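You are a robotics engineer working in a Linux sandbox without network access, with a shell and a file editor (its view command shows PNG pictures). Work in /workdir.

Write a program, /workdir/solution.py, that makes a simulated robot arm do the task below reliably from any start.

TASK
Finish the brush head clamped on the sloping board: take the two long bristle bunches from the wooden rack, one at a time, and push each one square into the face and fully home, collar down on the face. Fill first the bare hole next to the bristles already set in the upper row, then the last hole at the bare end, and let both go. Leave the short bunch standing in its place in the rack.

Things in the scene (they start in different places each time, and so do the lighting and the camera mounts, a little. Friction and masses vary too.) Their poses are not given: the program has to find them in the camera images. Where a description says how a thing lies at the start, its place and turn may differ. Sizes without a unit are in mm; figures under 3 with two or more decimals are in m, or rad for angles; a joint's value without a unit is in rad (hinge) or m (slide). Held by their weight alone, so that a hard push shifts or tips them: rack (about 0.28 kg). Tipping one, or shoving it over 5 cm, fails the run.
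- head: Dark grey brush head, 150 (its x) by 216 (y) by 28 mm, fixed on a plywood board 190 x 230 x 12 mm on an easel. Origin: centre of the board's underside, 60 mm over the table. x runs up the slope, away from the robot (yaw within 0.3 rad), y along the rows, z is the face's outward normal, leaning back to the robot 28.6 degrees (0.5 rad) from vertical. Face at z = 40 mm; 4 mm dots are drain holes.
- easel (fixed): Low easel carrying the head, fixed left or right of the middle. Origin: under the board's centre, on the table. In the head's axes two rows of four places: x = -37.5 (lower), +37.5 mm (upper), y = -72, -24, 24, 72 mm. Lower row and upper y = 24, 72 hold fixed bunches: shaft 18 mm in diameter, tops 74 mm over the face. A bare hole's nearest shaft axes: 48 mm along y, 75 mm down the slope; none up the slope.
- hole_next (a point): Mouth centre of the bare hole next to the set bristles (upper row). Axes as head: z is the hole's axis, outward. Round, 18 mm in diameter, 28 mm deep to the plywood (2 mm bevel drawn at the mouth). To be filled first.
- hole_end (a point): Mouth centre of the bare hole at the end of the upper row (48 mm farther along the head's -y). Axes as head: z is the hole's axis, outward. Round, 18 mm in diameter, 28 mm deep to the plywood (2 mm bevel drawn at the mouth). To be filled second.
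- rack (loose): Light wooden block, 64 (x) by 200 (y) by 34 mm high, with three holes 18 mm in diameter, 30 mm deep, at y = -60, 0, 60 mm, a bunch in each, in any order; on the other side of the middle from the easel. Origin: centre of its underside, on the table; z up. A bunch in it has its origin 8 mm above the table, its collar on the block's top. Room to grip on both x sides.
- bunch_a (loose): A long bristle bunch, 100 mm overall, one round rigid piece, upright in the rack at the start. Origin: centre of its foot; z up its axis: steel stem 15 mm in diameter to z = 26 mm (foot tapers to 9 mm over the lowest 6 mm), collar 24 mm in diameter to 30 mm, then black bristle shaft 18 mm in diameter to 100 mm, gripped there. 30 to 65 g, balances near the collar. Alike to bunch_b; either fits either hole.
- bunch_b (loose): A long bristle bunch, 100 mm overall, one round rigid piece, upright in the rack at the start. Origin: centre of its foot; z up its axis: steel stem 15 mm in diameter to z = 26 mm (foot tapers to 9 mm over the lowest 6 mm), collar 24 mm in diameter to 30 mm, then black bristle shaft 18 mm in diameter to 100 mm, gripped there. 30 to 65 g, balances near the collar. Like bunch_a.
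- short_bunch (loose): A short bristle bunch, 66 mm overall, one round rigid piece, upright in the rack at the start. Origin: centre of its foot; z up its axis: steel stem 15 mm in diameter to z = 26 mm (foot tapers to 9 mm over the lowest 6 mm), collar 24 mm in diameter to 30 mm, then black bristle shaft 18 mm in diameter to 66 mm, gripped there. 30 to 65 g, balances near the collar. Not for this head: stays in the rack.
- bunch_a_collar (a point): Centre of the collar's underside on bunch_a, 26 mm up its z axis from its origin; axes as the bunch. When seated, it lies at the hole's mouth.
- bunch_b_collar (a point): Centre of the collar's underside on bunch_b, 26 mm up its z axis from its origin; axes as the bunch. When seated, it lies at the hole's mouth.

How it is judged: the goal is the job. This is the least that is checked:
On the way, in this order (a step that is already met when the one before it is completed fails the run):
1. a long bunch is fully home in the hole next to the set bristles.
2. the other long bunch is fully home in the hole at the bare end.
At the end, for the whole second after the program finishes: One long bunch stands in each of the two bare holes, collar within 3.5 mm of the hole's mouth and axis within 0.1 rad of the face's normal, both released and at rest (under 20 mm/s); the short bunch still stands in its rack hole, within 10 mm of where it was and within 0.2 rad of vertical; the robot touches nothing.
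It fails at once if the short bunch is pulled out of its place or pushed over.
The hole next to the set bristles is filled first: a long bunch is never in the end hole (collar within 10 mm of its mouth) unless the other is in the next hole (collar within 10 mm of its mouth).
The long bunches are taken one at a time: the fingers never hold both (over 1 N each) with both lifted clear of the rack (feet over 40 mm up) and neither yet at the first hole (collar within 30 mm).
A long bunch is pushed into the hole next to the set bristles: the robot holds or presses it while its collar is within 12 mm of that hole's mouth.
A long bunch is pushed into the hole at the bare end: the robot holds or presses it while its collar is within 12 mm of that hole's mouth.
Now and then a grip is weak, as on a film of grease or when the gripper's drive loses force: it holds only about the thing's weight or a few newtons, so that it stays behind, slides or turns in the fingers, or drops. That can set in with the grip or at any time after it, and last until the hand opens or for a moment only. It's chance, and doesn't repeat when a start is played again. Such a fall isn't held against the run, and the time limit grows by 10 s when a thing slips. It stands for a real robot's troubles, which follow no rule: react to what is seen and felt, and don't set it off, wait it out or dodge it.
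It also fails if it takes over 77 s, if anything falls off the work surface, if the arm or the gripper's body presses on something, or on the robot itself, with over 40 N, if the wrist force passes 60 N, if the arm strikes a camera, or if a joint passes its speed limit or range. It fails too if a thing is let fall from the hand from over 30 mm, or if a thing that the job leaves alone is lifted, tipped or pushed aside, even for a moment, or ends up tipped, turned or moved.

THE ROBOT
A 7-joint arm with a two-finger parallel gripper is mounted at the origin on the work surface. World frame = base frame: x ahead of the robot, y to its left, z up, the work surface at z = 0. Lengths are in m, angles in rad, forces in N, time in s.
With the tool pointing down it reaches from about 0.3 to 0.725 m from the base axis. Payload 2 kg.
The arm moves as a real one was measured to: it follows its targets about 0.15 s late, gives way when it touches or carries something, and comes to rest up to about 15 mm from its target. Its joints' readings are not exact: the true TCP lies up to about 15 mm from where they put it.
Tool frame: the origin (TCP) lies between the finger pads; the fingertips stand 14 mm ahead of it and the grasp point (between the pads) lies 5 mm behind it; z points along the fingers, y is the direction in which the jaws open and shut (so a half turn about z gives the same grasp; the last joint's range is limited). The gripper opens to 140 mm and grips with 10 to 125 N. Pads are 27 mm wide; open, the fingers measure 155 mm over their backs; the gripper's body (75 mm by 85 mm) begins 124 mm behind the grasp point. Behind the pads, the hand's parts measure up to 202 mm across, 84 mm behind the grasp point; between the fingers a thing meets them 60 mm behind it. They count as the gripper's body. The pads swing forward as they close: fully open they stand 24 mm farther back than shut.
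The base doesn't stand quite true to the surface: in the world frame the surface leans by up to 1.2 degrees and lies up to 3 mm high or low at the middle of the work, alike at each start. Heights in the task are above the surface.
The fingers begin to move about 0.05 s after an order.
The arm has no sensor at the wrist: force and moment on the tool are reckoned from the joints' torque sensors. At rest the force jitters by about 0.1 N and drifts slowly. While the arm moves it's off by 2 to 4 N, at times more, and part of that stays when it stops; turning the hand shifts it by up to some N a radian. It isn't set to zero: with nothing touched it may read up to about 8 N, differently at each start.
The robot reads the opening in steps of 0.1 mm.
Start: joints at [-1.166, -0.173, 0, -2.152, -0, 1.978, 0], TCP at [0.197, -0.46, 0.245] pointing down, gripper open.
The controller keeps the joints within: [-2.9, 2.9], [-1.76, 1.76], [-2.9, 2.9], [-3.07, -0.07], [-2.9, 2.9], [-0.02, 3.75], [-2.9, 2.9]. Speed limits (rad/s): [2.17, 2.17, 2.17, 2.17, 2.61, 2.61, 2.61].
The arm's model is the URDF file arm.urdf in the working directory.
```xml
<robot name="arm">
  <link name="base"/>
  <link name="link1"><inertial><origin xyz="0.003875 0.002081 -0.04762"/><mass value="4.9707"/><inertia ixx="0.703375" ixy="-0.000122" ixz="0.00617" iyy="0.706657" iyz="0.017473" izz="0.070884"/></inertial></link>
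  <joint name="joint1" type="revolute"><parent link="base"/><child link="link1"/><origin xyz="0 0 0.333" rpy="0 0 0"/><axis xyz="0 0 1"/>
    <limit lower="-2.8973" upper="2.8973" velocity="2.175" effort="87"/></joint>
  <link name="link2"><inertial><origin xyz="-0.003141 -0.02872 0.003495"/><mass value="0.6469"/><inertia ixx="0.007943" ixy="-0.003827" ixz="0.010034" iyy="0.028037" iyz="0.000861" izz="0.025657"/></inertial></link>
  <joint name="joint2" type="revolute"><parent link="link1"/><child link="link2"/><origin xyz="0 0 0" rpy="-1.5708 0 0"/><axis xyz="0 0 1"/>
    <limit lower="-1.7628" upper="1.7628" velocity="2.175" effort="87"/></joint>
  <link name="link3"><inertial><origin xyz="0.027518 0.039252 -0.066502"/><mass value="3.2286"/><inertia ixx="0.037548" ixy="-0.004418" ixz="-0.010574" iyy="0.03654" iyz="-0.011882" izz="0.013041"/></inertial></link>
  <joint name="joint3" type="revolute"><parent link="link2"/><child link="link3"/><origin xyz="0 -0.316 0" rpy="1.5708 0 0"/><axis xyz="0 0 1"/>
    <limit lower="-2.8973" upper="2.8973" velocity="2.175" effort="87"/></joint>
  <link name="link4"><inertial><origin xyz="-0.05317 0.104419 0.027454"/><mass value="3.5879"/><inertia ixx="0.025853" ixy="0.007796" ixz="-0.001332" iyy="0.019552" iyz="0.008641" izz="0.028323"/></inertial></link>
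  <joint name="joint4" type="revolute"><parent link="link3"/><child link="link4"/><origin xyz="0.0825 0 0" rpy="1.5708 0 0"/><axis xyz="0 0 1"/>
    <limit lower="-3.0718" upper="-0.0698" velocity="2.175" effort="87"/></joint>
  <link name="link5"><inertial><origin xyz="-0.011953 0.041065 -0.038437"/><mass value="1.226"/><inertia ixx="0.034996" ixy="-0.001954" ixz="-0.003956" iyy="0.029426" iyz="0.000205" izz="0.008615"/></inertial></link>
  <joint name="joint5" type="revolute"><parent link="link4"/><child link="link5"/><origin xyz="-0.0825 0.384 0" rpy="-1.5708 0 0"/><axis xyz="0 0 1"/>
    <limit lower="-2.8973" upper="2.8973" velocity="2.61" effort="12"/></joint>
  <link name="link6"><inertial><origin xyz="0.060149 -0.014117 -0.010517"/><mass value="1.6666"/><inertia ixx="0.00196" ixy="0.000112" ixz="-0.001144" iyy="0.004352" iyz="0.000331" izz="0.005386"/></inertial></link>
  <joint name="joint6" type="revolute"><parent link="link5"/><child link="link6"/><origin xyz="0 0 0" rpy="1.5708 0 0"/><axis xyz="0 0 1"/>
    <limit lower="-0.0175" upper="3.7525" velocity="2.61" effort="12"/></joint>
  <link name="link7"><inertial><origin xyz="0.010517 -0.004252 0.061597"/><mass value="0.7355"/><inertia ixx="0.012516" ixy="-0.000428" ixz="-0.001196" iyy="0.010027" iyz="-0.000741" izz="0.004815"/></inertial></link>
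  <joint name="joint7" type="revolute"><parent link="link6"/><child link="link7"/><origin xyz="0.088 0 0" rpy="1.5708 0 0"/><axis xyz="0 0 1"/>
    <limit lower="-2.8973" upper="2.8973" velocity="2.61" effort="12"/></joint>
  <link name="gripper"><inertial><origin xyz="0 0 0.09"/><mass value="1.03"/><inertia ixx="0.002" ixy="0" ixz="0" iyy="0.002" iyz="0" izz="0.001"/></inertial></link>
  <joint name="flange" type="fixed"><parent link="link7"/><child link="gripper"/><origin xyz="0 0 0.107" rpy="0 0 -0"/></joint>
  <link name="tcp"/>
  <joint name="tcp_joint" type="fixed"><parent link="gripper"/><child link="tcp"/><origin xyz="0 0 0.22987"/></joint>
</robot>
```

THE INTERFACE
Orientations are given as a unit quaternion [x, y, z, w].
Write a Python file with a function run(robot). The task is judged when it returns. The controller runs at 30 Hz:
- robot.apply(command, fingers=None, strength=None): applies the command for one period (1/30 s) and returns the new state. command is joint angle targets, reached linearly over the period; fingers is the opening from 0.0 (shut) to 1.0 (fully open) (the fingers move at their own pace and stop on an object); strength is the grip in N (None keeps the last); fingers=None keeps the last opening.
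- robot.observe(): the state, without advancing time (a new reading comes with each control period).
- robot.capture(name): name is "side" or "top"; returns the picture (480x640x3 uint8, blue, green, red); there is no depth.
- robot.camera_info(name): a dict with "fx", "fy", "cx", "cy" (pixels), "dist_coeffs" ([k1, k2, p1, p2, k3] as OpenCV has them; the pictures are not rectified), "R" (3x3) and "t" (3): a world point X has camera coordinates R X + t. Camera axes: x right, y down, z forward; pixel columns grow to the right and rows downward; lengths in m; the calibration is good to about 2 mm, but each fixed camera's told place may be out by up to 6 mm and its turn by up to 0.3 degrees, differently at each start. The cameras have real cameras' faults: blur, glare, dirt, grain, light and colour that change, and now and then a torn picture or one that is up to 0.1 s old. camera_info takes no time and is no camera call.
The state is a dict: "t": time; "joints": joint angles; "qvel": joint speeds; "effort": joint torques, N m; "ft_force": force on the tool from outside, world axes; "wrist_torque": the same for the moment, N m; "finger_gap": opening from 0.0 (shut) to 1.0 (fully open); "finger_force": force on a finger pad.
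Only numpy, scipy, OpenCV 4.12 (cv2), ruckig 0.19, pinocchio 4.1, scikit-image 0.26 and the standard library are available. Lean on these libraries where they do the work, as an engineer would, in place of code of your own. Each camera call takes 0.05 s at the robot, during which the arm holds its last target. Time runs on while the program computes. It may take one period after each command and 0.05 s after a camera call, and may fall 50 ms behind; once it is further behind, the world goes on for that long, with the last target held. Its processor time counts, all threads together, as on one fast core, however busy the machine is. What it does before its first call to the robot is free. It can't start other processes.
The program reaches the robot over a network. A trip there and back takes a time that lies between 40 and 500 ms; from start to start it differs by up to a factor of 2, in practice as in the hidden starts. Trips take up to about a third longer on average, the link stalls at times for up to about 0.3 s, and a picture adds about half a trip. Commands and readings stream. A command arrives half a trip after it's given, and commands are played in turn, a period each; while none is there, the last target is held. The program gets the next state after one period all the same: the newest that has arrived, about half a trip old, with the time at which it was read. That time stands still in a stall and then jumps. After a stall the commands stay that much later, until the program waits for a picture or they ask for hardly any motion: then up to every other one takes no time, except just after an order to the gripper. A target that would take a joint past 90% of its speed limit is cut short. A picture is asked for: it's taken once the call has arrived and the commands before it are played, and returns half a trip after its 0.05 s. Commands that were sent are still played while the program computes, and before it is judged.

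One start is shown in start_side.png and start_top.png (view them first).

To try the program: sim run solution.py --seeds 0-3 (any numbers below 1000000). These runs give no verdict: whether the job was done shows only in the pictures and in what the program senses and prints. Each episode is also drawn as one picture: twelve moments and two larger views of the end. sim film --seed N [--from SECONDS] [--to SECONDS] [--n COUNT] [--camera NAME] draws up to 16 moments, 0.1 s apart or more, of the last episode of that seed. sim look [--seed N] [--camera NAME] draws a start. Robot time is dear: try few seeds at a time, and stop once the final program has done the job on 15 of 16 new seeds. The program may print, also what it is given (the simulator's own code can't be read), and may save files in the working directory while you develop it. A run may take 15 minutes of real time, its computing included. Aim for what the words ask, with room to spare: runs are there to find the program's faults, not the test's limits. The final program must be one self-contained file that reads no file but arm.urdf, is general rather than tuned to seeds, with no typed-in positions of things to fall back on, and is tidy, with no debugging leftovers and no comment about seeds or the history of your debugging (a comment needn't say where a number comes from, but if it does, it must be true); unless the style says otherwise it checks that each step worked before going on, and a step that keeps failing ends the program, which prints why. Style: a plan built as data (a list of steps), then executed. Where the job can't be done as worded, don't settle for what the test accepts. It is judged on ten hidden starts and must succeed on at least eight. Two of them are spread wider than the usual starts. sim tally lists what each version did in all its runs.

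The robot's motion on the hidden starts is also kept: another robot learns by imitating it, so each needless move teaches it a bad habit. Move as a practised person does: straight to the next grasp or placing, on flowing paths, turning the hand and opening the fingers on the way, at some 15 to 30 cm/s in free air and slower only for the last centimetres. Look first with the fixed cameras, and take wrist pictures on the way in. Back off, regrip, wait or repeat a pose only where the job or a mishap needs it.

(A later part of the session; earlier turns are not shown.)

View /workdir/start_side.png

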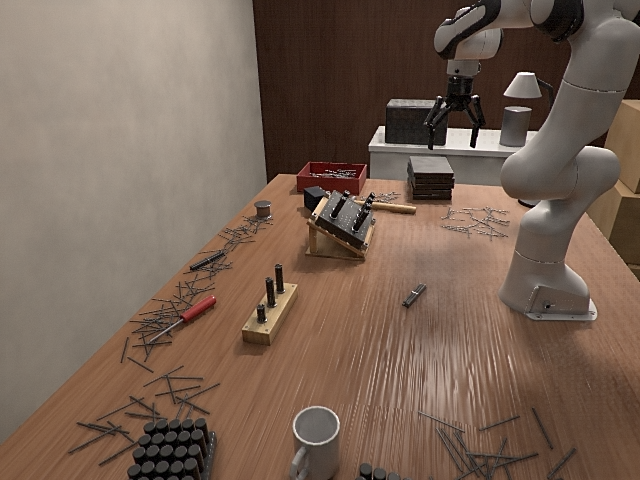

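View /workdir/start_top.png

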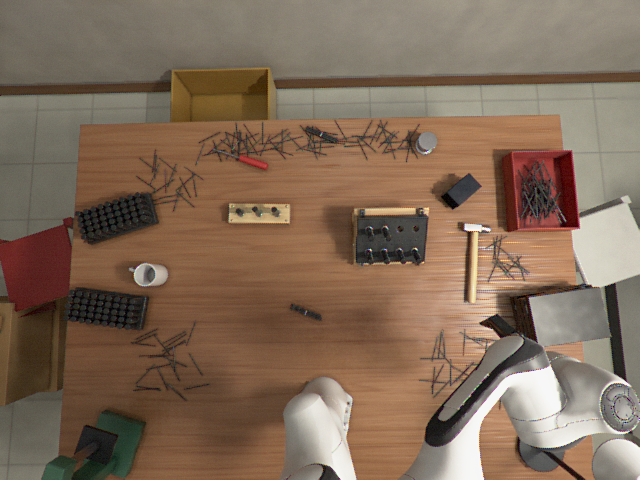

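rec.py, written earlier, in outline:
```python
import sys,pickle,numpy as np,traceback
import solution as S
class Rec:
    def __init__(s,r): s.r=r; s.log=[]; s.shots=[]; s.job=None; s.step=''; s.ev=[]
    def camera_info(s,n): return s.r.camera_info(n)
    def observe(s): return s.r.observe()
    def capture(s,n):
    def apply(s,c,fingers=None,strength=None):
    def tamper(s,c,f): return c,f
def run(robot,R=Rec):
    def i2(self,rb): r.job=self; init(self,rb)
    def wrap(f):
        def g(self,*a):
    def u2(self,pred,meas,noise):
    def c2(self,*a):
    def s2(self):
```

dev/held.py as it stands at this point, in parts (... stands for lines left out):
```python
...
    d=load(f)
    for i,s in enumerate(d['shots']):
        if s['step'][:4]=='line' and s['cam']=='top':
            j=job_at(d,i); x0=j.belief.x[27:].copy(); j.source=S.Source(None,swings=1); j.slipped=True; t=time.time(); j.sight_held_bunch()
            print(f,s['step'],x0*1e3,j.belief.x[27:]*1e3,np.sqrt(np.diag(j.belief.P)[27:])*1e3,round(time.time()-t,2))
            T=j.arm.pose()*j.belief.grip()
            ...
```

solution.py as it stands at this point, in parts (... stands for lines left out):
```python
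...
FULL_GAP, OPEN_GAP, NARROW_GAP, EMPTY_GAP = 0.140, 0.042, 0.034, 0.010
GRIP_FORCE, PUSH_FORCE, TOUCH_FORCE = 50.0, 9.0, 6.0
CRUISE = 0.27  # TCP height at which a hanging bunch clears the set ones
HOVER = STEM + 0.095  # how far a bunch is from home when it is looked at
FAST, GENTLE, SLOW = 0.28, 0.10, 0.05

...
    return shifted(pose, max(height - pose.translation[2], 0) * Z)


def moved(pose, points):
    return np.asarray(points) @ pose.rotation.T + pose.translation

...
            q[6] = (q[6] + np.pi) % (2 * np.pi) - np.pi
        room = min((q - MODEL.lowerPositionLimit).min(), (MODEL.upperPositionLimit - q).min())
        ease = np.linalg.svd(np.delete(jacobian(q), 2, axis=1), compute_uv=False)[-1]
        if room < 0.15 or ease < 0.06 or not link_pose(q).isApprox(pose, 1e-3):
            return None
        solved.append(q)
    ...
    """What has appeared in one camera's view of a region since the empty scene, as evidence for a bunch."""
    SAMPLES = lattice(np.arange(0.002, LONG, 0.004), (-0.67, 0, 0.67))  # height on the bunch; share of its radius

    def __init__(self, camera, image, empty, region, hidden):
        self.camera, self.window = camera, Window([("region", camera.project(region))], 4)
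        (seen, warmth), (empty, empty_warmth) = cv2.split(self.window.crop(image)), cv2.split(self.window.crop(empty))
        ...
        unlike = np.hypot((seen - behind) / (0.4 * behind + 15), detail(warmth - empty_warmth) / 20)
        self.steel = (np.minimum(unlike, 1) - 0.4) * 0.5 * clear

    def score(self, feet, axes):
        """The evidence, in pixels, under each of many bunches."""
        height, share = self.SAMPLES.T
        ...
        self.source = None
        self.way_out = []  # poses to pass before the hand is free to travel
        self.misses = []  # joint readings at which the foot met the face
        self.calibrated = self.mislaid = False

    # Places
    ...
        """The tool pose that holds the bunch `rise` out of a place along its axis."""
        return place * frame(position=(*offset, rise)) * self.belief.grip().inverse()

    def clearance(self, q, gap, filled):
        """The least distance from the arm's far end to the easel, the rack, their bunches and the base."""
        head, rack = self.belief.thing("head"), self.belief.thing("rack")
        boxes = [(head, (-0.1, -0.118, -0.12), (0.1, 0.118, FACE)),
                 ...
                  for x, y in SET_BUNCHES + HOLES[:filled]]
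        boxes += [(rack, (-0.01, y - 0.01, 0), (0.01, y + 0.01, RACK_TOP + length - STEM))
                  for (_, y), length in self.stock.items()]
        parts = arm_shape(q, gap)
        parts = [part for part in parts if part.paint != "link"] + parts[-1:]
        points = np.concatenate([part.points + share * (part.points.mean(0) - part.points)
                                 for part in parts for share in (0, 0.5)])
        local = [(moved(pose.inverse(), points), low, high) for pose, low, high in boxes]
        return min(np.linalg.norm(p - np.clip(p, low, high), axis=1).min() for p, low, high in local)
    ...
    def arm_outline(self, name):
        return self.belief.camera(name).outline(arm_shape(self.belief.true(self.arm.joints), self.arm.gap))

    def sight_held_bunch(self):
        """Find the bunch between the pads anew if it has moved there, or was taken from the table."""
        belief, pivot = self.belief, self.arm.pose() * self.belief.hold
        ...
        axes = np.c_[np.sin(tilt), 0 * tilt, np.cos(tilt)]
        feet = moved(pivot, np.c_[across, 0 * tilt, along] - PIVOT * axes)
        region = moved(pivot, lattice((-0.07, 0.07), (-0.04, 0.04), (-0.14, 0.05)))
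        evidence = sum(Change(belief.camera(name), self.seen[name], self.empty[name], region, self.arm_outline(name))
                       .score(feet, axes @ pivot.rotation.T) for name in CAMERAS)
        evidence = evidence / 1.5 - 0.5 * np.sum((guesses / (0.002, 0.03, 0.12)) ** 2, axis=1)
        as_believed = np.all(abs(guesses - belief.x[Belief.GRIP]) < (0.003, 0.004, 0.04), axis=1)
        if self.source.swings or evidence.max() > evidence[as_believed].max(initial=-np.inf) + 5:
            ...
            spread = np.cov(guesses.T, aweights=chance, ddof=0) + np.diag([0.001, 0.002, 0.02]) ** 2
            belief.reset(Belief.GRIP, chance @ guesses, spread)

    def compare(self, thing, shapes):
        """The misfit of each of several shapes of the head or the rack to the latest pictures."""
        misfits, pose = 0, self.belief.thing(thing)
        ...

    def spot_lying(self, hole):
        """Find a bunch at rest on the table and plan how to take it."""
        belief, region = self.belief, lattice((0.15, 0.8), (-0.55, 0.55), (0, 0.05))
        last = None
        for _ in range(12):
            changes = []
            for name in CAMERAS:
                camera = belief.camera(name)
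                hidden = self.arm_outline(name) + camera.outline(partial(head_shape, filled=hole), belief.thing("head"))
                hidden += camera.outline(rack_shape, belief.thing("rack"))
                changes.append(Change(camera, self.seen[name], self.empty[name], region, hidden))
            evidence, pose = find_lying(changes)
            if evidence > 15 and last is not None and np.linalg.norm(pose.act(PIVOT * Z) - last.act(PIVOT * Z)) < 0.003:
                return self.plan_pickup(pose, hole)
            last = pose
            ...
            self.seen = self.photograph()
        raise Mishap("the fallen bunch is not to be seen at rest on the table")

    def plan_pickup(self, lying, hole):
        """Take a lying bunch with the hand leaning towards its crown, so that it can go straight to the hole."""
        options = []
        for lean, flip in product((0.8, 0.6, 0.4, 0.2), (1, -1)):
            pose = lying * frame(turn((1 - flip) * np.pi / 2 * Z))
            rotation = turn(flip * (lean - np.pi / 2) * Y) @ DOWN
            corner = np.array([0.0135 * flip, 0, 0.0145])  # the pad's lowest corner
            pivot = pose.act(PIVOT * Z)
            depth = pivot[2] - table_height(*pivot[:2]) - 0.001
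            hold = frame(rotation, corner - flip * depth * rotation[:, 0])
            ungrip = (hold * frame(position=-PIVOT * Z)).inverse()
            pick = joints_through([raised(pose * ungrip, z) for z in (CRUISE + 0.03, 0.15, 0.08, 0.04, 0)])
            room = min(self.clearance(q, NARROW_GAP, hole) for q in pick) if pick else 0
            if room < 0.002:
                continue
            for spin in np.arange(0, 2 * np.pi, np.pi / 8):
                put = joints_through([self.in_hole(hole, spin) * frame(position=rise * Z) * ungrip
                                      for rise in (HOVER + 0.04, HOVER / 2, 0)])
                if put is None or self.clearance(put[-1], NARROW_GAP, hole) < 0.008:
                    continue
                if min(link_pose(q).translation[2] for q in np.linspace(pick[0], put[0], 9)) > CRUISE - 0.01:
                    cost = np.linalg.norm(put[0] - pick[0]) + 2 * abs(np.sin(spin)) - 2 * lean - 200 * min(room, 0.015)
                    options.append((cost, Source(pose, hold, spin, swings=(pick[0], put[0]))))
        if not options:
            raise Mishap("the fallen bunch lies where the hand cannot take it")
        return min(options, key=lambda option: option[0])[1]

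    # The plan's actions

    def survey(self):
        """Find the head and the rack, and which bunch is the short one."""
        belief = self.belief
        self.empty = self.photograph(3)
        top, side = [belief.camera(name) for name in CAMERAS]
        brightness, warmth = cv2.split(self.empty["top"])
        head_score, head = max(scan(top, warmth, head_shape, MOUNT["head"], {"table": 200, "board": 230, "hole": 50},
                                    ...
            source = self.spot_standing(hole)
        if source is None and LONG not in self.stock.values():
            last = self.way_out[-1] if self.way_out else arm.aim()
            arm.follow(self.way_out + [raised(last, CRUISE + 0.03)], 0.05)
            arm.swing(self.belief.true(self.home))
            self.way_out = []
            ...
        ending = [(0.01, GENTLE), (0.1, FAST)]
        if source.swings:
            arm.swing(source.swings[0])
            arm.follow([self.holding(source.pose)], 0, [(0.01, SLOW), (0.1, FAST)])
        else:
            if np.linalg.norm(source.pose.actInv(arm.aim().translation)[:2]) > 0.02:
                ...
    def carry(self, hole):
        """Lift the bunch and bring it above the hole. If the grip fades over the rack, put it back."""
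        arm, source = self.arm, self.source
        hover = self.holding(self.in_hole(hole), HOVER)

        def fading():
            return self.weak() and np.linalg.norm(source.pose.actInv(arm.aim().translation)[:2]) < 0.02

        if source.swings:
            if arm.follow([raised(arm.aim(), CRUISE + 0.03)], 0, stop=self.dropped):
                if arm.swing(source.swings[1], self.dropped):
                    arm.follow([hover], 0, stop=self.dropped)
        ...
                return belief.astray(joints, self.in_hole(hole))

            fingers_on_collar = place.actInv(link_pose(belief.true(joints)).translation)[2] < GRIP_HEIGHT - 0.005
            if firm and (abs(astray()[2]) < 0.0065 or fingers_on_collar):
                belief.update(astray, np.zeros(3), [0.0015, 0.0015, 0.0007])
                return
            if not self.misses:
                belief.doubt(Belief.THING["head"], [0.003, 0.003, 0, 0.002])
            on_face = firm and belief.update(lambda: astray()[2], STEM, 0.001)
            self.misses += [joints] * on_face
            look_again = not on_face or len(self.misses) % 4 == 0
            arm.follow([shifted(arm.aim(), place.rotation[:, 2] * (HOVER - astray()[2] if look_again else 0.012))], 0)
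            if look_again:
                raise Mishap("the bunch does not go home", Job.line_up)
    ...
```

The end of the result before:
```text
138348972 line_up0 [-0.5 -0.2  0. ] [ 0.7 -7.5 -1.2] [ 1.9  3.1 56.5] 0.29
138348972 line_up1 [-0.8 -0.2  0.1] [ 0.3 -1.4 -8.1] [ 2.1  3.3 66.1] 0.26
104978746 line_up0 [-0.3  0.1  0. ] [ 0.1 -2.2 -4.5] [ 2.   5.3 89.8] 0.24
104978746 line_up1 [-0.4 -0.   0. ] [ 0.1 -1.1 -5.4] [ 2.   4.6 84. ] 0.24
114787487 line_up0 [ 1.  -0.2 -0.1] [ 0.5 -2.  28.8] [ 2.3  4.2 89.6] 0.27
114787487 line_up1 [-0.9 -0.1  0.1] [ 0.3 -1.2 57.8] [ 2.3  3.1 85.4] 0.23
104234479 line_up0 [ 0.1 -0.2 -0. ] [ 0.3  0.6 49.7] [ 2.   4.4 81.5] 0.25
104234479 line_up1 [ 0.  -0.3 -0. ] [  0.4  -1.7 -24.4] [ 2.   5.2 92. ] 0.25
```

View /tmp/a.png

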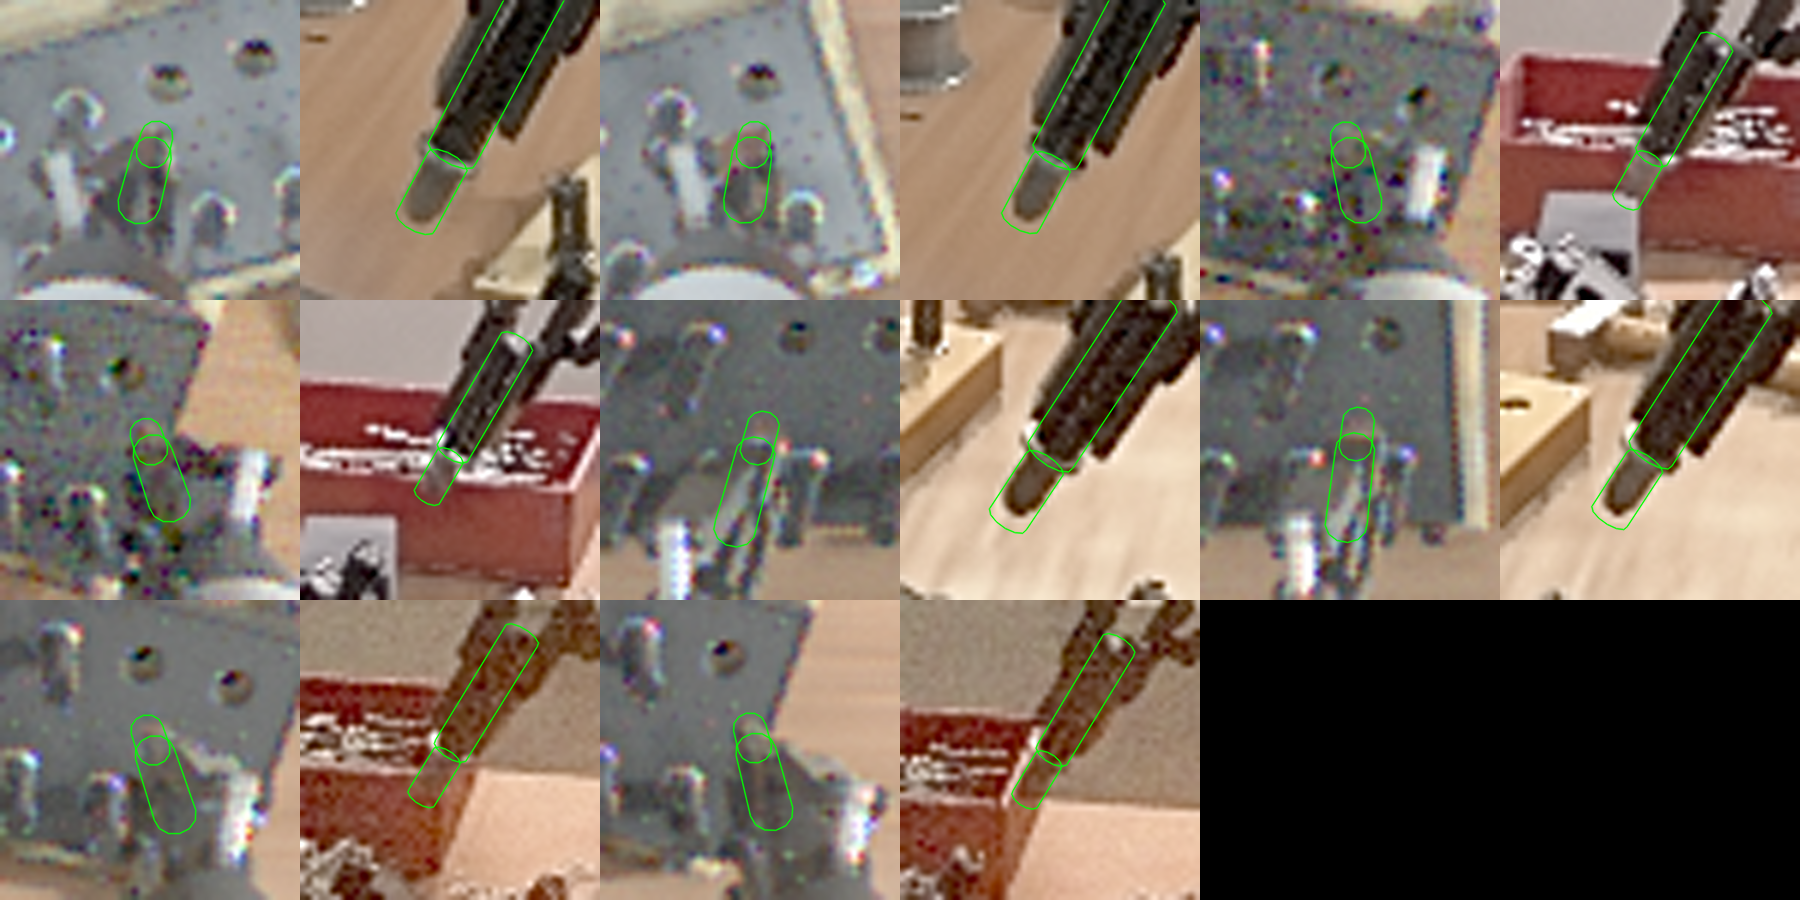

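```bash
cd /workdir; python3 - <<'E'
s=open('solution.py').read()
old=s[s.index("        evidence = evidence / 1.5 - 0.5"):s.index("    def compare(self")]
new='''        across_now = belief.x[Belief.GRIP][0]
        evidence = evidence / 1.5 - 0.5 * (((across - across_now) / 0.002) ** 2 + (along / 0.03) ** 2 + (tilt / 0.15) ** 2)
        if not self.source.swings:
            evidence += 4 * (tilt == 0)  # held upright, its weight makes it slide rather than turn
        as_believed = np.all(abs(guesses - belief.x[Belief.GRIP]) < (0.003, 0.003, 0.02), axis=1)
        if self.unsure_hold or evidence.max() > evidence[as_believed].max(initial=-np.inf) + 3:
            chance = softmax(evidence)
            spread = np.cov(guesses.T, aweights=chance, ddof=0) + np.diag([0.001, 0.002, 0.01]) ** 2
            belief.reset(Belief.GRIP, chance @ guesses, spread)
        else:
            belief.doubt(Belief.GRIP, [0, 0.003, 0])
        self.unsure_hold = False

'''
s=s.replace(old,new)
s=s.replace("self.calibrated = self.mislaid = False","self.calibrated = self.mislaid = self.unsure_hold = False")
s=s.replace('''        def fading():
            return self.weak() and''','''        def fading():
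            self.unsure_hold |= self.weak()
            return self.weak() and''')
s=s.replace('''        hover = self.holding(self.in_hole(hole), HOVER)

''','''        hover = self.holding(self.in_hole(hole), HOVER)
        self.unsure_hold = source.swings is not None

''')
s=s.replace("abs(astray()[2]) < 0.0065","-0.0065 < astray()[2] < 0.0085")
s=s.replace('''            self.misses += [joints] * on_face
''','''            self.misses += [joints] * on_face
            self.unsure_hold = not on_face
''')
open('solution.py','w').write(s)
E
cat > inj.py <<'E'
# development only: lets the bunch slip out in transit, to exercise the recovery
import sys; sys.dont_write_bytecode=True; sys.path.insert(0,'/workdir')
import rec, numpy as np
class Inj(rec.Rec):
    done=False; left=0
    def tamper(s,c,f):
        key=int(s.shots[0]['im'].sum()); rng=np.random.default_rng(key+1); which=rng.choice(['carry0','carry1']); when=rng.integers(28,52)
        if not s.done and s.step==which and len(s.log)-s.t0==when: s.done=True; s.left=9; print('inject',which,when)
        if s.left>0: s.left-=1; return c,.15
        return c,f
def run(robot): rec.run(robot,Inj)
E
sim run inj.py --seeds 5-8
```

```text
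seed 5: ran (42.5 s, 1.3 s of it while the program computed)
  peaks (forces smoothed over 0.04 s; joint_speed as a share of its limit): {'wrist_N': 12.34, 'joint_speed': 0.49}
  printed:
    Trying again at carry: the grip faded.
    inject carry1 34
    Trying again at carry: the bunch is not between the fingers.
    Both long bunches are home.
    survey:1.7 reach0:4.2 grasp0:0.3 carry0:2.1 reach0:0.3 grasp0:0.3 carry0:1.9 line_up0:0.5 seat0:2.1 release0:0.2 reach1:2.9 grasp1:0.4 carry1:2.0 choose1:6.6 reach1:4.9 grasp1:0.2 carry1:4.7 line_up1:0.9 seat1:2.5 release1:0.4 finish1:2.2
    reach0[ 0.  -0.4] reach0[-0.3  1.3 -0.8  1.3] line_up0[-0.1 -0.4] line_up0[-0.2  0.4  0.2  0.6] seat0[ 1.1 -0.3  0.9] rack[  0. 403. 420.] head[  0. 342.] rack[  0. 308. 373.] head[  0. 356.] LYING 32 [ 519.3 -139.1   12. ][ 8.4  5.4 -0.4] LYING 31 [ 519.3 -139.2   12. ][ 8.4  5.4 -0.4] line_up1[0.5 0.4] line_up1[-1.2 -1.  -5.   0.9] REJECTED line_up1[0.1 0.1] line_up1[-1.3 -1.  -5.   0.9] REJECTED HELD[-0.4 -1.   2.7]+-[ 1.7  3.3 36.4] head[   0. -227.] seat1[-1.5 -1.2  3.5] finish1[-3.7 -6.1 -7.2 -4.3] REJECTED finish1[-3.7 -6.  -7.1 -4.2] REJECTED head[   0. -184.]
    key 145699806 force drops [('carry0', 6.49)]
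seed 6: ran (30.65 s, 1.16 s of it while the program computed)
  peaks (forces smoothed over 0.04 s; joint_speed as a share of its limit): {'wrist_N': 11.12, 'joint_speed': 0.38}
  printed:
    Trying again at carry: the grip faded.
    inject carry1 47
    Trying again at carry: the bunch is not between the fingers.
    Stopped at choose: the fallen bunch lies where the hand cannot take it.
    survey:1.2 reach0:4.8 grasp0:0.2 carry0:2.6 reach0:0.3 grasp0:0.2 carry0:3.2 line_up0:0.6 seat0:2.4 release0:0.2 reach1:4.0 grasp1:0.3 carry1:2.5 choose1:6.9
    reach0[-1.   0.1] reach0[ 0.3 -0.7  0.1 -0.8] line_up0[ 0.  -0.8] line_up0[ 0.4 -0.3  0.7 -0.2] seat0[ 0.3 -0.3  1.3] rack[  0. 579. 697.] head[ 0. 67.] choose1[0.4 0.9 3.5 1.4] REJECTED choose1[0.4 0.9 3.6 1.4] REJECTED rack[  0. 564. 677.] head[ 0. 48.] LYING 47 [470.9   5.3   9.4][ 1.9 -9.8  0. ] LYING 56 [489.3 -95.   10.9][-2.3  9.7 -0.4] LYING 52 [489.4 -95.1  10.9][-2.3  9.7 -0.4]
    key 99090551 force drops [('carry0', 6.67)]
seed 7: ran (29.27 s, 0.71 s of it while the program computed)
  peaks (forces smoothed over 0.04 s; joint_speed as a share of its limit): {'wrist_N': 15.96, 'joint_speed': 0.57}
  printed:
    inject carry1 32
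    Trying again at carry: the grip faded.
    Trying again at carry: the grip faded.
    Both long bunches are home.
    survey:1.3 reach0:4.0 grasp0:0.3 carry0:2.6 line_up0:0.5 seat0:2.1 release0:0.2 reach1:3.7 grasp1:0.4 carry1:2.1 reach1:0.4 grasp1:0.4 carry1:2.2 reach1:0.3 grasp1:0.4 carry1:2.8 line_up1:0.7 seat1:2.0 release1:0.2 finish1:1.3
    reach0[ 0. -0.] reach0[-0.9 -0.2 -0.8 -0.2] line_up0[0.6 1. ] line_up0[ 0.2  0.  -0.  -0.1] seat0[ 1.6 -1.   0.4] line_up1[0.  0.1] line_up1[ 0.  -0.1  0.  -0.1] head[   0. -207.] seat1[ 0.6 -1.1  0.6] head[   0. -197.]
    key 111185229 force drops [('carry1', 15.32), ('carry1', 18.14)]
seed 8: ran (25.06 s, 1.02 s of it while the program computed)
  peaks (forces smoothed over 0.04 s; joint_speed as a share of its limit): {'wrist_N': 12.87, 'joint_speed': 0.48}
  printed:
    inject carry1 45
    Trying again at carry: the bunch is not between the fingers.
    Stopped at choose: the fallen bunch lies where the hand cannot take it.
    survey:1.4 reach0:4.9 grasp0:0.2 carry0:2.6 line_up0:0.4 seat0:2.3 release0:0.2 reach1:3.4 grasp1:0.3 carry1:2.3 choose1:5.7
    reach0[ 2.3 -0.6] reach0[0.5 0.4 0.6 0.4] line_up0[1.  0.2] line_up0[ 0.4 -1.   0.8 -0.7] seat0[-0.8 -0.9  0.2] rack[  0. 338. 318.] head[ 0. 50.] rack[  0. 331. 318.] head[  0. 119.] LYING 79 [549.7  -0.3  10.4][ 9.7  2.2 -0. ] LYING 80 [549.7  -0.2  10.4][ 9.7  2.2 -0.1]
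    key 85437682 force drops []
seed 5 drawn, picture: /workdir/pics/film_32_5.png
seed 6 drawn, picture: /workdir/pics/film_32_6.png
seed 7 drawn, picture: /workdir/pics/film_32_7.png
seed 8 drawn, picture: /workdir/pics/film_32_8.png
4 run
```

```bash
cd /workdir/dev; cat > ly.py <<'E'
from held import *
def lying(d,i):
    j=job_at(d,i); got=[]; pp=S.Job.plan_pickup
    j.arm.wait=lambda *a,**k:None; j.photograph=lambda:j.seen; j.plan_pickup=lambda p,h:p
    p=j.spot_lying(1); del j.plan_pickup; return j,p
if __name__=='__main__':
  out=[]
  for f in sys.argv[1:]:
    d=load(f); i=[i for i,s in enumerate(d['shots']) if s['step']=='choose1' and s['cam']=='top'][-1]
    j,T=lying(d,i)
    for c,n in enumerate(S.CAMERAS):
        cam=j.belief.camera(n); out.append(zoom(d['shots'][i+c]['im'],cam.project(T.act(.05*S.Z)),120,90,5,cam.outline([S.rod('a',(0,0),.0075,0,.026),S.rod('a',(0,0),.009,.03,.1)],T)))
    jt=S.joints_through; cl=j.clearance; log=[]
    def j2(p): r=jt(p); log.append(('P' if len(p)>3 else 'p')+('+' if r else '-')); return r
    def c2(*a): r=cl(*a); log.append('%.0f'%(r*1e3)); return r
    S.joints_through=j2; j.clearance=c2; t=time.time()
    try: s=j.plan_pickup(T,1); print(s.spin,s.swings)
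    except S.Mishap as e: print(e)
    S.joints_through=jt; print(f,time.time()-t,' '.join(log))
  sheet(out,2,'/tmp/a.png')
E
python3 ly.py 145699806 99090551 85437682
```

View /tmp/a.png

View /workdir/pics/film_32_5.png

```text
5.890486225480862 (array([-0. ,  0.5,  0. , -1.1, -0.3,  1.3,  2.5]), array([-0.1,  0.4, -0. , -1.4,  0.4,  1.2,  0.3]))
145699806 0.3810245990753174 P- P- P- P- P+ 183 97 68 46 38 p- p- p- p- p- p- p- p- p- p- p- p- p- p- p- p- P+ 183 97 68 46 38 p- p- p- p+ 0 p+ 7 p+ 0 p+ 0 p+ 0 p- p- p- p+ 21 p+ 21 p+ 21 p+ 15 p+ 12 P+ 184 111 82 72 64 p- p- p- p- p- p- p- p- p- p- p- p- p- p- p- p- P+ 184 111 82 72 64 p- p- p- p- p+ 0 p+ 0 p+ 0 p+ 0 p- p- p- p+ 20 p+ 20 p+ 20 p+ 15 p-
the fallen bunch lies where the hand cannot take it
99090551 0.8326601982116699 P+ 168 165 135 104 83 p+ 7 p+ 2 p+ 5 p- p- p- p- p- p- p+ 3 p+ 0 p+ 0 p- p- p- p+ 2 P+ 168 165 135 104 83 p- p+ 3 p+ 0 p+ 0 p+ 7 p+ 0 p- p+ 2 p+ 7 p+ 2 p+ 5 p+ 22 p+ 28 p- p- p- P+ 186 165 138 130 116 p- p- p- p- p- p- p- p- p- p- p+ 0 p+ 0 p- p- p- p- P+ 186 165 138 130 116 p- p- p+ 0 p+ 0 p+ 7 p+ 0 p- p- p+ 0 p+ 0 p+ 2 p+ 22 p- p- p- p- P+ 203 161 134 132 136 p- p- p- p+ 21 p- p- p- p- p- p- p+ 0 p- p- p- p- p- P+ 203 161 134 132 136 p- p- p+ 0 p+ 0 p+ 7 p+ 0 p- p- p+ 0 p+ 0 p+ 0 p+ 21 p- p- p- p- P+ 220 158 131 130 135 p- p- p- p- p- p- p- p- p- p- p- p- p- p- p- p- P+ 220 158 131 130 135 p- p- p- p+ 0 p+ 0 p+ 0 p+ 0 p- p+ 0 p+ 0 p+ 1 p- p- p- p- p-
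the fallen bunch lies where the hand cannot take it
85437682 0.10508441925048828 P- P- P- P- P- P- P+ 160 62 50 40 36 p- p- p- p- p- p- p- p- p- p+ 2 p- p- p- p- p- p- P-
```

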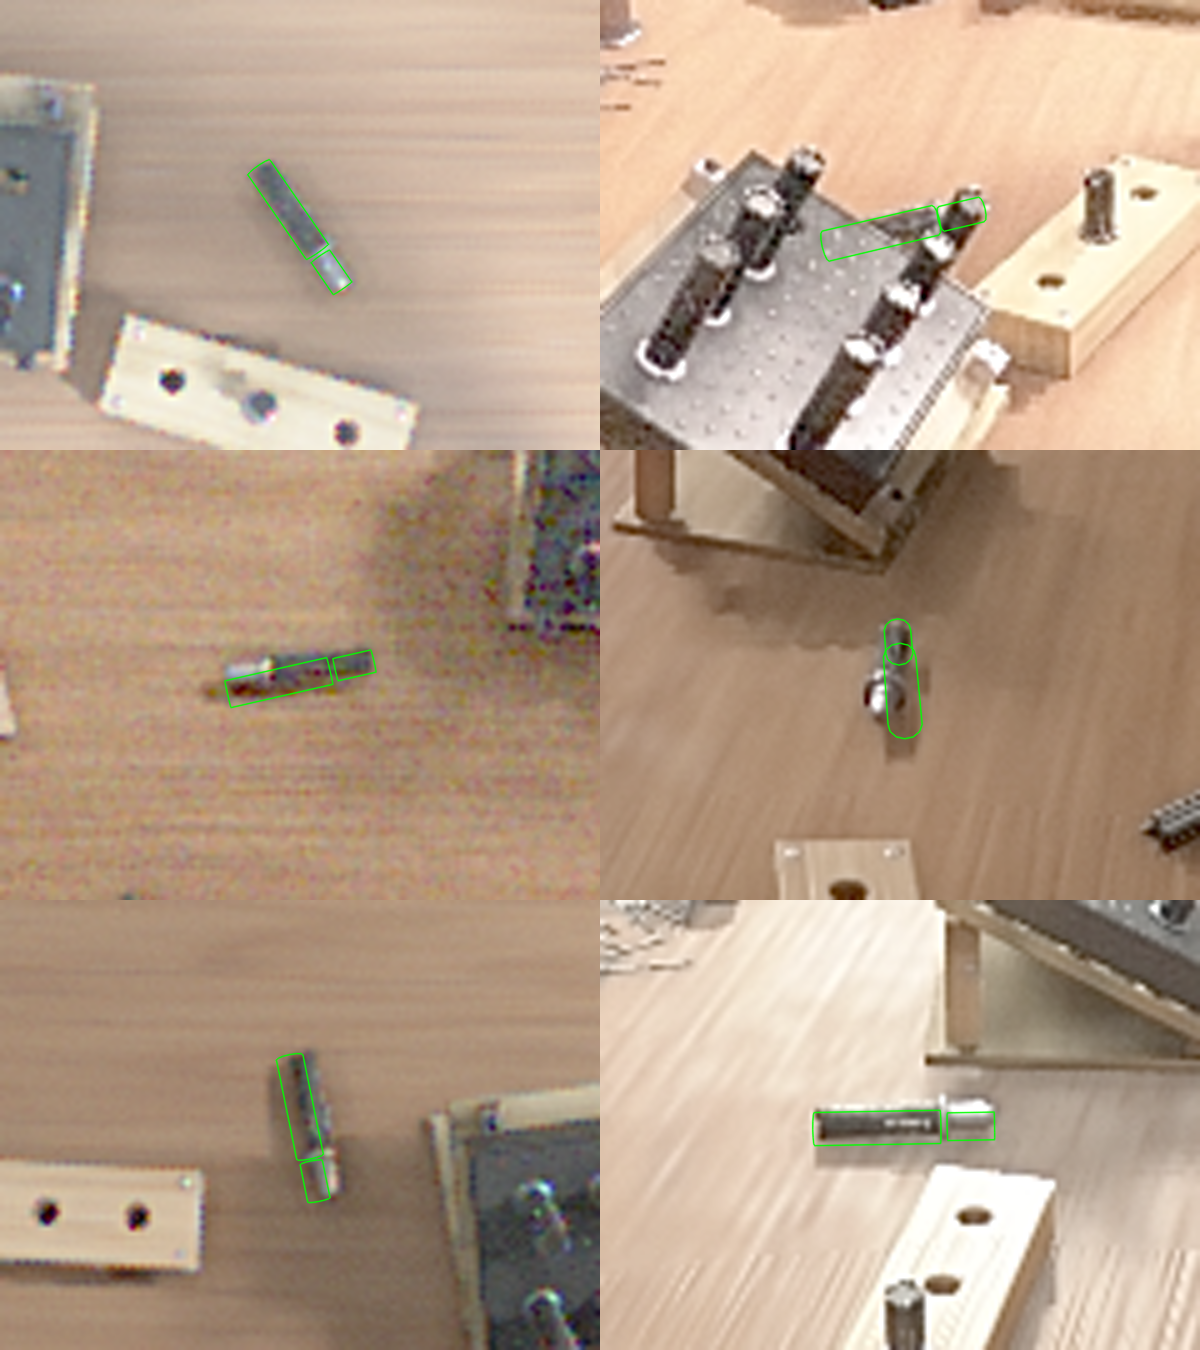

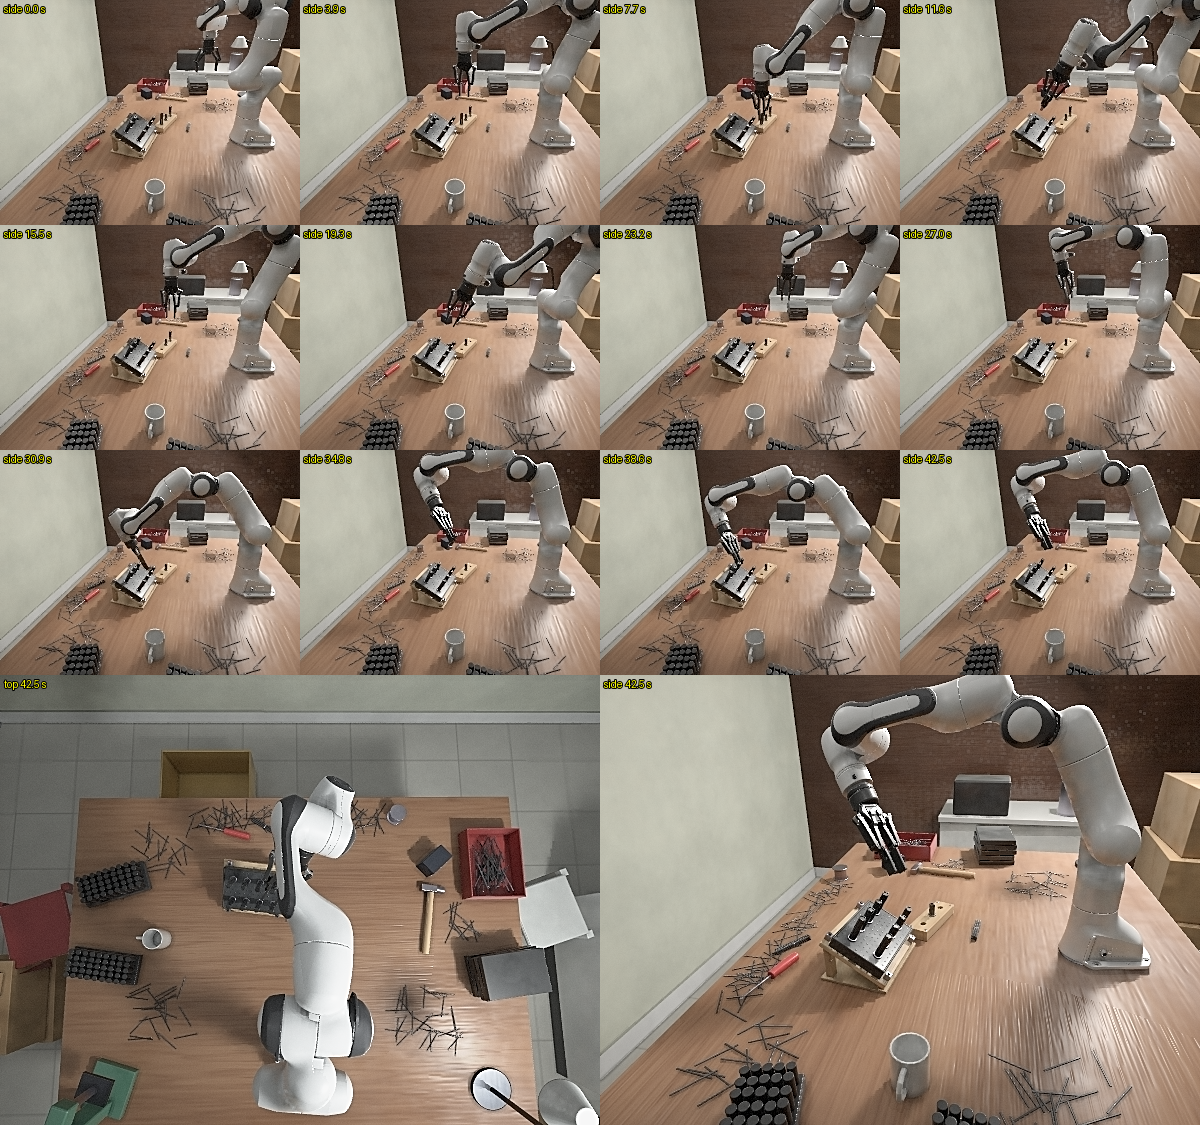

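```bash
cd /workdir; python3 - <<'E'
s=open('solution.py').read()
old=s[s.index("    def __init__(self, camera, image, empty, region, hidden):"):s.index("    def score(self, feet, axes):")]
new='''    def __init__(self, camera, image, empty, region, hidden, neutral):
        self.camera, self.window = camera, Window([("region", camera.project(region))], 4)
        seen, warmth = cv2.split(self.window.crop(image))
        empty, empty_warmth = cv2.split(self.window.crop(empty))
        clear = self.window.cover(hidden) < 0.05
        behind = relit(empty, seen, clear & (abs(np.log((seen + 10) / (empty + 10))) < 0.4))
        black = darkening(seen, behind, 0.3 * np.median(behind))
        unlike = np.minimum(abs(seen - behind) / (0.4 * behind + 15), 1) - 0.4
        # On wood, the bunch is told from its shadow by having lost the wood's warmth.
        wood = empty_warmth - neutral
        grey = np.clip((wood - warmth + neutral) / np.maximum(wood, 10), 0, 1) - 0.4
        trust = np.clip(wood / 20 - 0.3, 0, 1)
        self.black = ((1 - trust) * black + trust * np.minimum(black + 0.1, grey)) * clear
        self.steel = ((1 - trust) * unlike + trust * grey) * 0.6 * clear

'''
s=s.replace(old,new)
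s=s.replace('''    def sight_held_bunch(self):''','''    def change(self, name, region, hidden=()):
        camera = self.belief.camera(name)
        face = camera.project(moved(self.belief.thing("head"), lattice((-0.01, 0.01), np.linspace(-0.08, 0.08, 9), [FACE])))
        neutral = np.median(sample(self.empty[name][..., 1], face))
        return Change(camera, self.seen[name], self.empty[name], region, self.arm_outline(name) + list(hidden), neutral)

    def sight_held_bunch(self):''')
s=s.replace('''        evidence = sum(Change(belief.camera(name), self.seen[name], self.empty[name], region, self.arm_outline(name))
                       .score(feet, axes @ pivot.rotation.T) for name in CAMERAS)
''','''        evidence = sum(self.change(name, region).score(feet, axes @ pivot.rotation.T) for name in CAMERAS)
''')
old=s[s.index("        belief, region = self.belief, lattice((0.15"):s.index("            if evidence > 15 and last")]
new='''        belief, region = self.belief, lattice((0.15, 0.8), (-0.55, 0.55), (0, 0.05))
        things = {name: belief.camera(name).outline(partial(head_shape, filled=hole), belief.thing("head"))
                  + belief.camera(name).outline(rack_shape, belief.thing("rack")) for name in CAMERAS}
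        last = None
        for _ in range(12):
            evidence, pose = find_lying([self.change(name, region, things[name]) for name in CAMERAS])
'''
s=s.replace(old,new)

old=s[s.index("    def plan_pickup"):s.index("    # The plan's actions")]
new='''    def plan_pickup(self, lying, hole):
        """Take a lying bunch with the hand leaning towards its crown, so that it can go straight to the hole."""
        options = []
        for lean, flip in product((0.8, 0.6, 0.4, 0.2), (1, -1)):
            pose = lying * frame(turn((1 - flip) * np.pi / 2 * Z))
            rotation = turn(flip * (lean - np.pi / 2) * Y) @ DOWN
            corner = np.array([0.0135 * flip, 0, 0.0145])  # of the pad; it goes down to just over the table
            pivot = pose.act(PIVOT * Z)
            depth = pivot[2] - table_height(*pivot[:2]) - 0.001
            hold = frame(rotation, corner - flip * depth * rotation[:, 0])
            grip = hold * frame(position=-PIVOT * Z)

            def way_in(goal, above, margin):
                """Joints overhead and the room left on the way from there to the goal, or None."""
                high = overhead(above)
                way = joints_through([high, pin.SE3.Interpolate(high, above, 0.5), above,
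                                      pin.SE3.Interpolate(above, goal, 0.6), goal])
                if way is None or min(self.clearance(q, hole, grip.translation) for q in way[:3]) < 0.015:
                    return None
                room = min(self.clearance(q, hole) for q in way[3:])
                return (way[0], room) if room > margin else None

            pick = way_in(pose * grip.inverse(), raised(pose * grip.inverse(), OVER_TABLE), 0.002)
            for spin in np.arange(0, 2 * np.pi, np.pi / 8) if pick else ():
                place = self.in_hole(hole, spin)
                put = way_in(place * grip.inverse(), place * frame(position=HOVER * Z) * grip.inverse(), 0.008)
                if put and min(link_pose(q).translation[2] for q in np.linspace(pick[0], put[0], 9)) > CRUISE:
                    cost = np.linalg.norm(put[0] - pick[0]) + 2 * abs(np.sin(spin)) - 2 * lean - 200 * min(pick[1], 0.015)
                    options.append((cost, Source(pose, hold, spin, swings=(pick[0], put[0]))))
        if not options:
            raise Mishap("the fallen bunch lies where the hand cannot take it")
        return min(options, key=lambda option: option[0])[1]

'''
s=s.replace(old,new)
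s=s.replace('''def moved(pose, points):''','''def overhead(pose):
    """The tool pose lifted above everything, and drawn in so far that the arm can reach it there."""
    wrist = pose.act(-0.34 * Z) * (1, 1, 0)
    distance = np.linalg.norm(wrist)
    return raised(shifted(pose, wrist * min(0.62 / distance - 1, 0)), CRUISE + 0.04)


def moved(pose, points):''')
s=s.replace("HOVER = STEM + 0.095 ","OVER_TABLE = 0.10  # TCP height above a bunch that lies on the table\nHOVER = STEM + 0.095 ")
s=s.replace("if room < 0.15 or ease < 0.06","if room < 0.12 or ease < 0.045")
s=s.replace('''    def clearance(self, q, gap, filled):
        """The least distance from the arm's far end to''','''    def clearance(self, q, filled, carried=np.zeros(3)):
        """The least distance from the arm's far end, and a point carried in the tool frame, to''')
s=s.replace('''to the easel, the rack, their bunches and the base."""''','''to the things."""''')
s=s.replace("parts = arm_shape(q, gap)\n","parts = arm_shape(q, NARROW_GAP)\n")
s=s.replace('''                                 for part in parts for share in (0, 0.5)])''','''                                 for part in parts for share in (0, 0.5)] + [moved(link_pose(q), [carried])])''')
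s=s.replace('''            arm.follow([self.holding(source.pose)], 0, [(0.01, SLOW), (0.1, FAST)])''','''            goal = self.holding(source.pose)
            arm.follow([raised(goal, OVER_TABLE), goal], 0.04, [(0.01, SLOW), (0.1, FAST)])''')
s=s.replace('''            if arm.follow([raised(arm.aim(), CRUISE + 0.03)], 0, stop=self.dropped):''','''            above = raised(arm.aim(), OVER_TABLE)
            if arm.follow([above, overhead(above)], 0.04, stop=self.dropped):''')
s=s.replace("arm.follow(self.way_out + [raised(last, CRUISE + 0.03)], 0.05)","arm.follow(self.way_out + [overhead(last)], 0.05)")
open('solution.py','w').write(s)
E
cd dev; sed -i "s/def c2(\*a): r=cl(\*a); log.append('%.0f'%(r\*1e3)); return r/c2=cl/; s/; print(f,time.time()-t,' '.join(log))/; print(f,time.time()-t)/" ly.py; python3 ly.py 145699806 99090551 85437682
sed -i 's/j.source=S.Source(None,swings=1); j.slipped=True/j.source=S.Source(None,swings=None if abs(j.belief.hold.rotation[2,2])>.99 else 1); j.unsure_hold=True/; s#/tmp/a.png#/tmp/b.png#' held.py; python3 held.py 138348972 104978746 114787487 104234479 145699806 99090551 85437682 111185229
```

View /tmp/a.png

```text
0.0 (array([ 0. ,  0.2,  0. , -1.6, -0.3,  1.2,  2.6]), array([ 0.1,  0.2, -0. , -1.5,  0.1,  1.3,  0.2]))
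145699806 1.5053412914276123
138348972 line_up0 [-0.5 -0.2  0. ] [ -0.9  -1.8 -17.1] [ 2.   6.1 52.1] 0.17
138348972 line_up1 [-0.8 -0.2  0.1] [-0.6 10.  -7.6] [ 2.   3.9 44.3] 0.18
104978746 line_up0 [-0.3  0.1  0. ] [-0.2  1.3 -3.8] [ 2.1  5.2 37.7] 0.18
104978746 line_up1 [-0.4 -0.   0. ] [-0.4  3.1 -4.8] [ 2.   4.9 38.5] 0.18
114787487 line_up0 [ 1.  -0.2 -0.1] [1.  0.2 3. ] [ 2.1  3.  29.1] 0.2
114787487 line_up1 [-0.9 -0.1  0.1] [-1.   1.5  1.5] [ 2.1  3.  27.7] 0.18
104234479 line_up0 [ 0.1 -0.2 -0. ] [-0.   4.9 -1.6] [ 2.   5.  45.9] 0.22
104234479 line_up1 [ 0.  -0.3 -0. ] [  0.3   5.  -29.4] [ 2.1  6.  79.9] 0.16
145699806 line_up0 [ 0.3  1.5 -0. ] [  0.5  12.  -66.4] [ 2.2  3.4 91.5] 0.17
145699806 line_up1 [-0.3  0.3  0. ] [  1.4   5.9 -37.6] [ 1.9  5.6 79.1] 0.15
145699806 line_up1 [-0.3  0.3  0. ] [  1.4   7.  -36.6] [ 1.9  5.2 80.1] 0.17
99090551 line_up0 [-0.6  0.8  0. ] [-0.7  4.4 -3.6] [ 2.1  4.6 41.8] 0.17
85437682 line_up0 [-0.6 -0.4  0. ] [  0.    1.1 -12.4] [ 2.   4.5 50.2] 0.18
111185229 line_up0 [-0.2 -0.3  0. ] [-0.2  0.8  7.2] [ 2.2  3.3 36.7] 0.25
111185229 line_up1 [-0.6  0.1  0. ] [-0.6  0.5 13.1] [ 2.1  3.  43.4] 0.26
Traceback (most recent call last):
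  File "/workdir/dev/ly.py", line 10, in <module>
    j,T=lying(d,i)
        ~~~~~^^^^^
  File "/workdir/dev/ly.py", line 5, in lying
    p=j.spot_lying(1); del j.plan_pickup; return j,p
  File "/workdir/solution.py", line 1009, in spot_lying
    raise Mishap("the fallen bunch is not to be seen at rest on the table")
solution.Mishap: the fallen bunch is not to be seen at rest on the table
```

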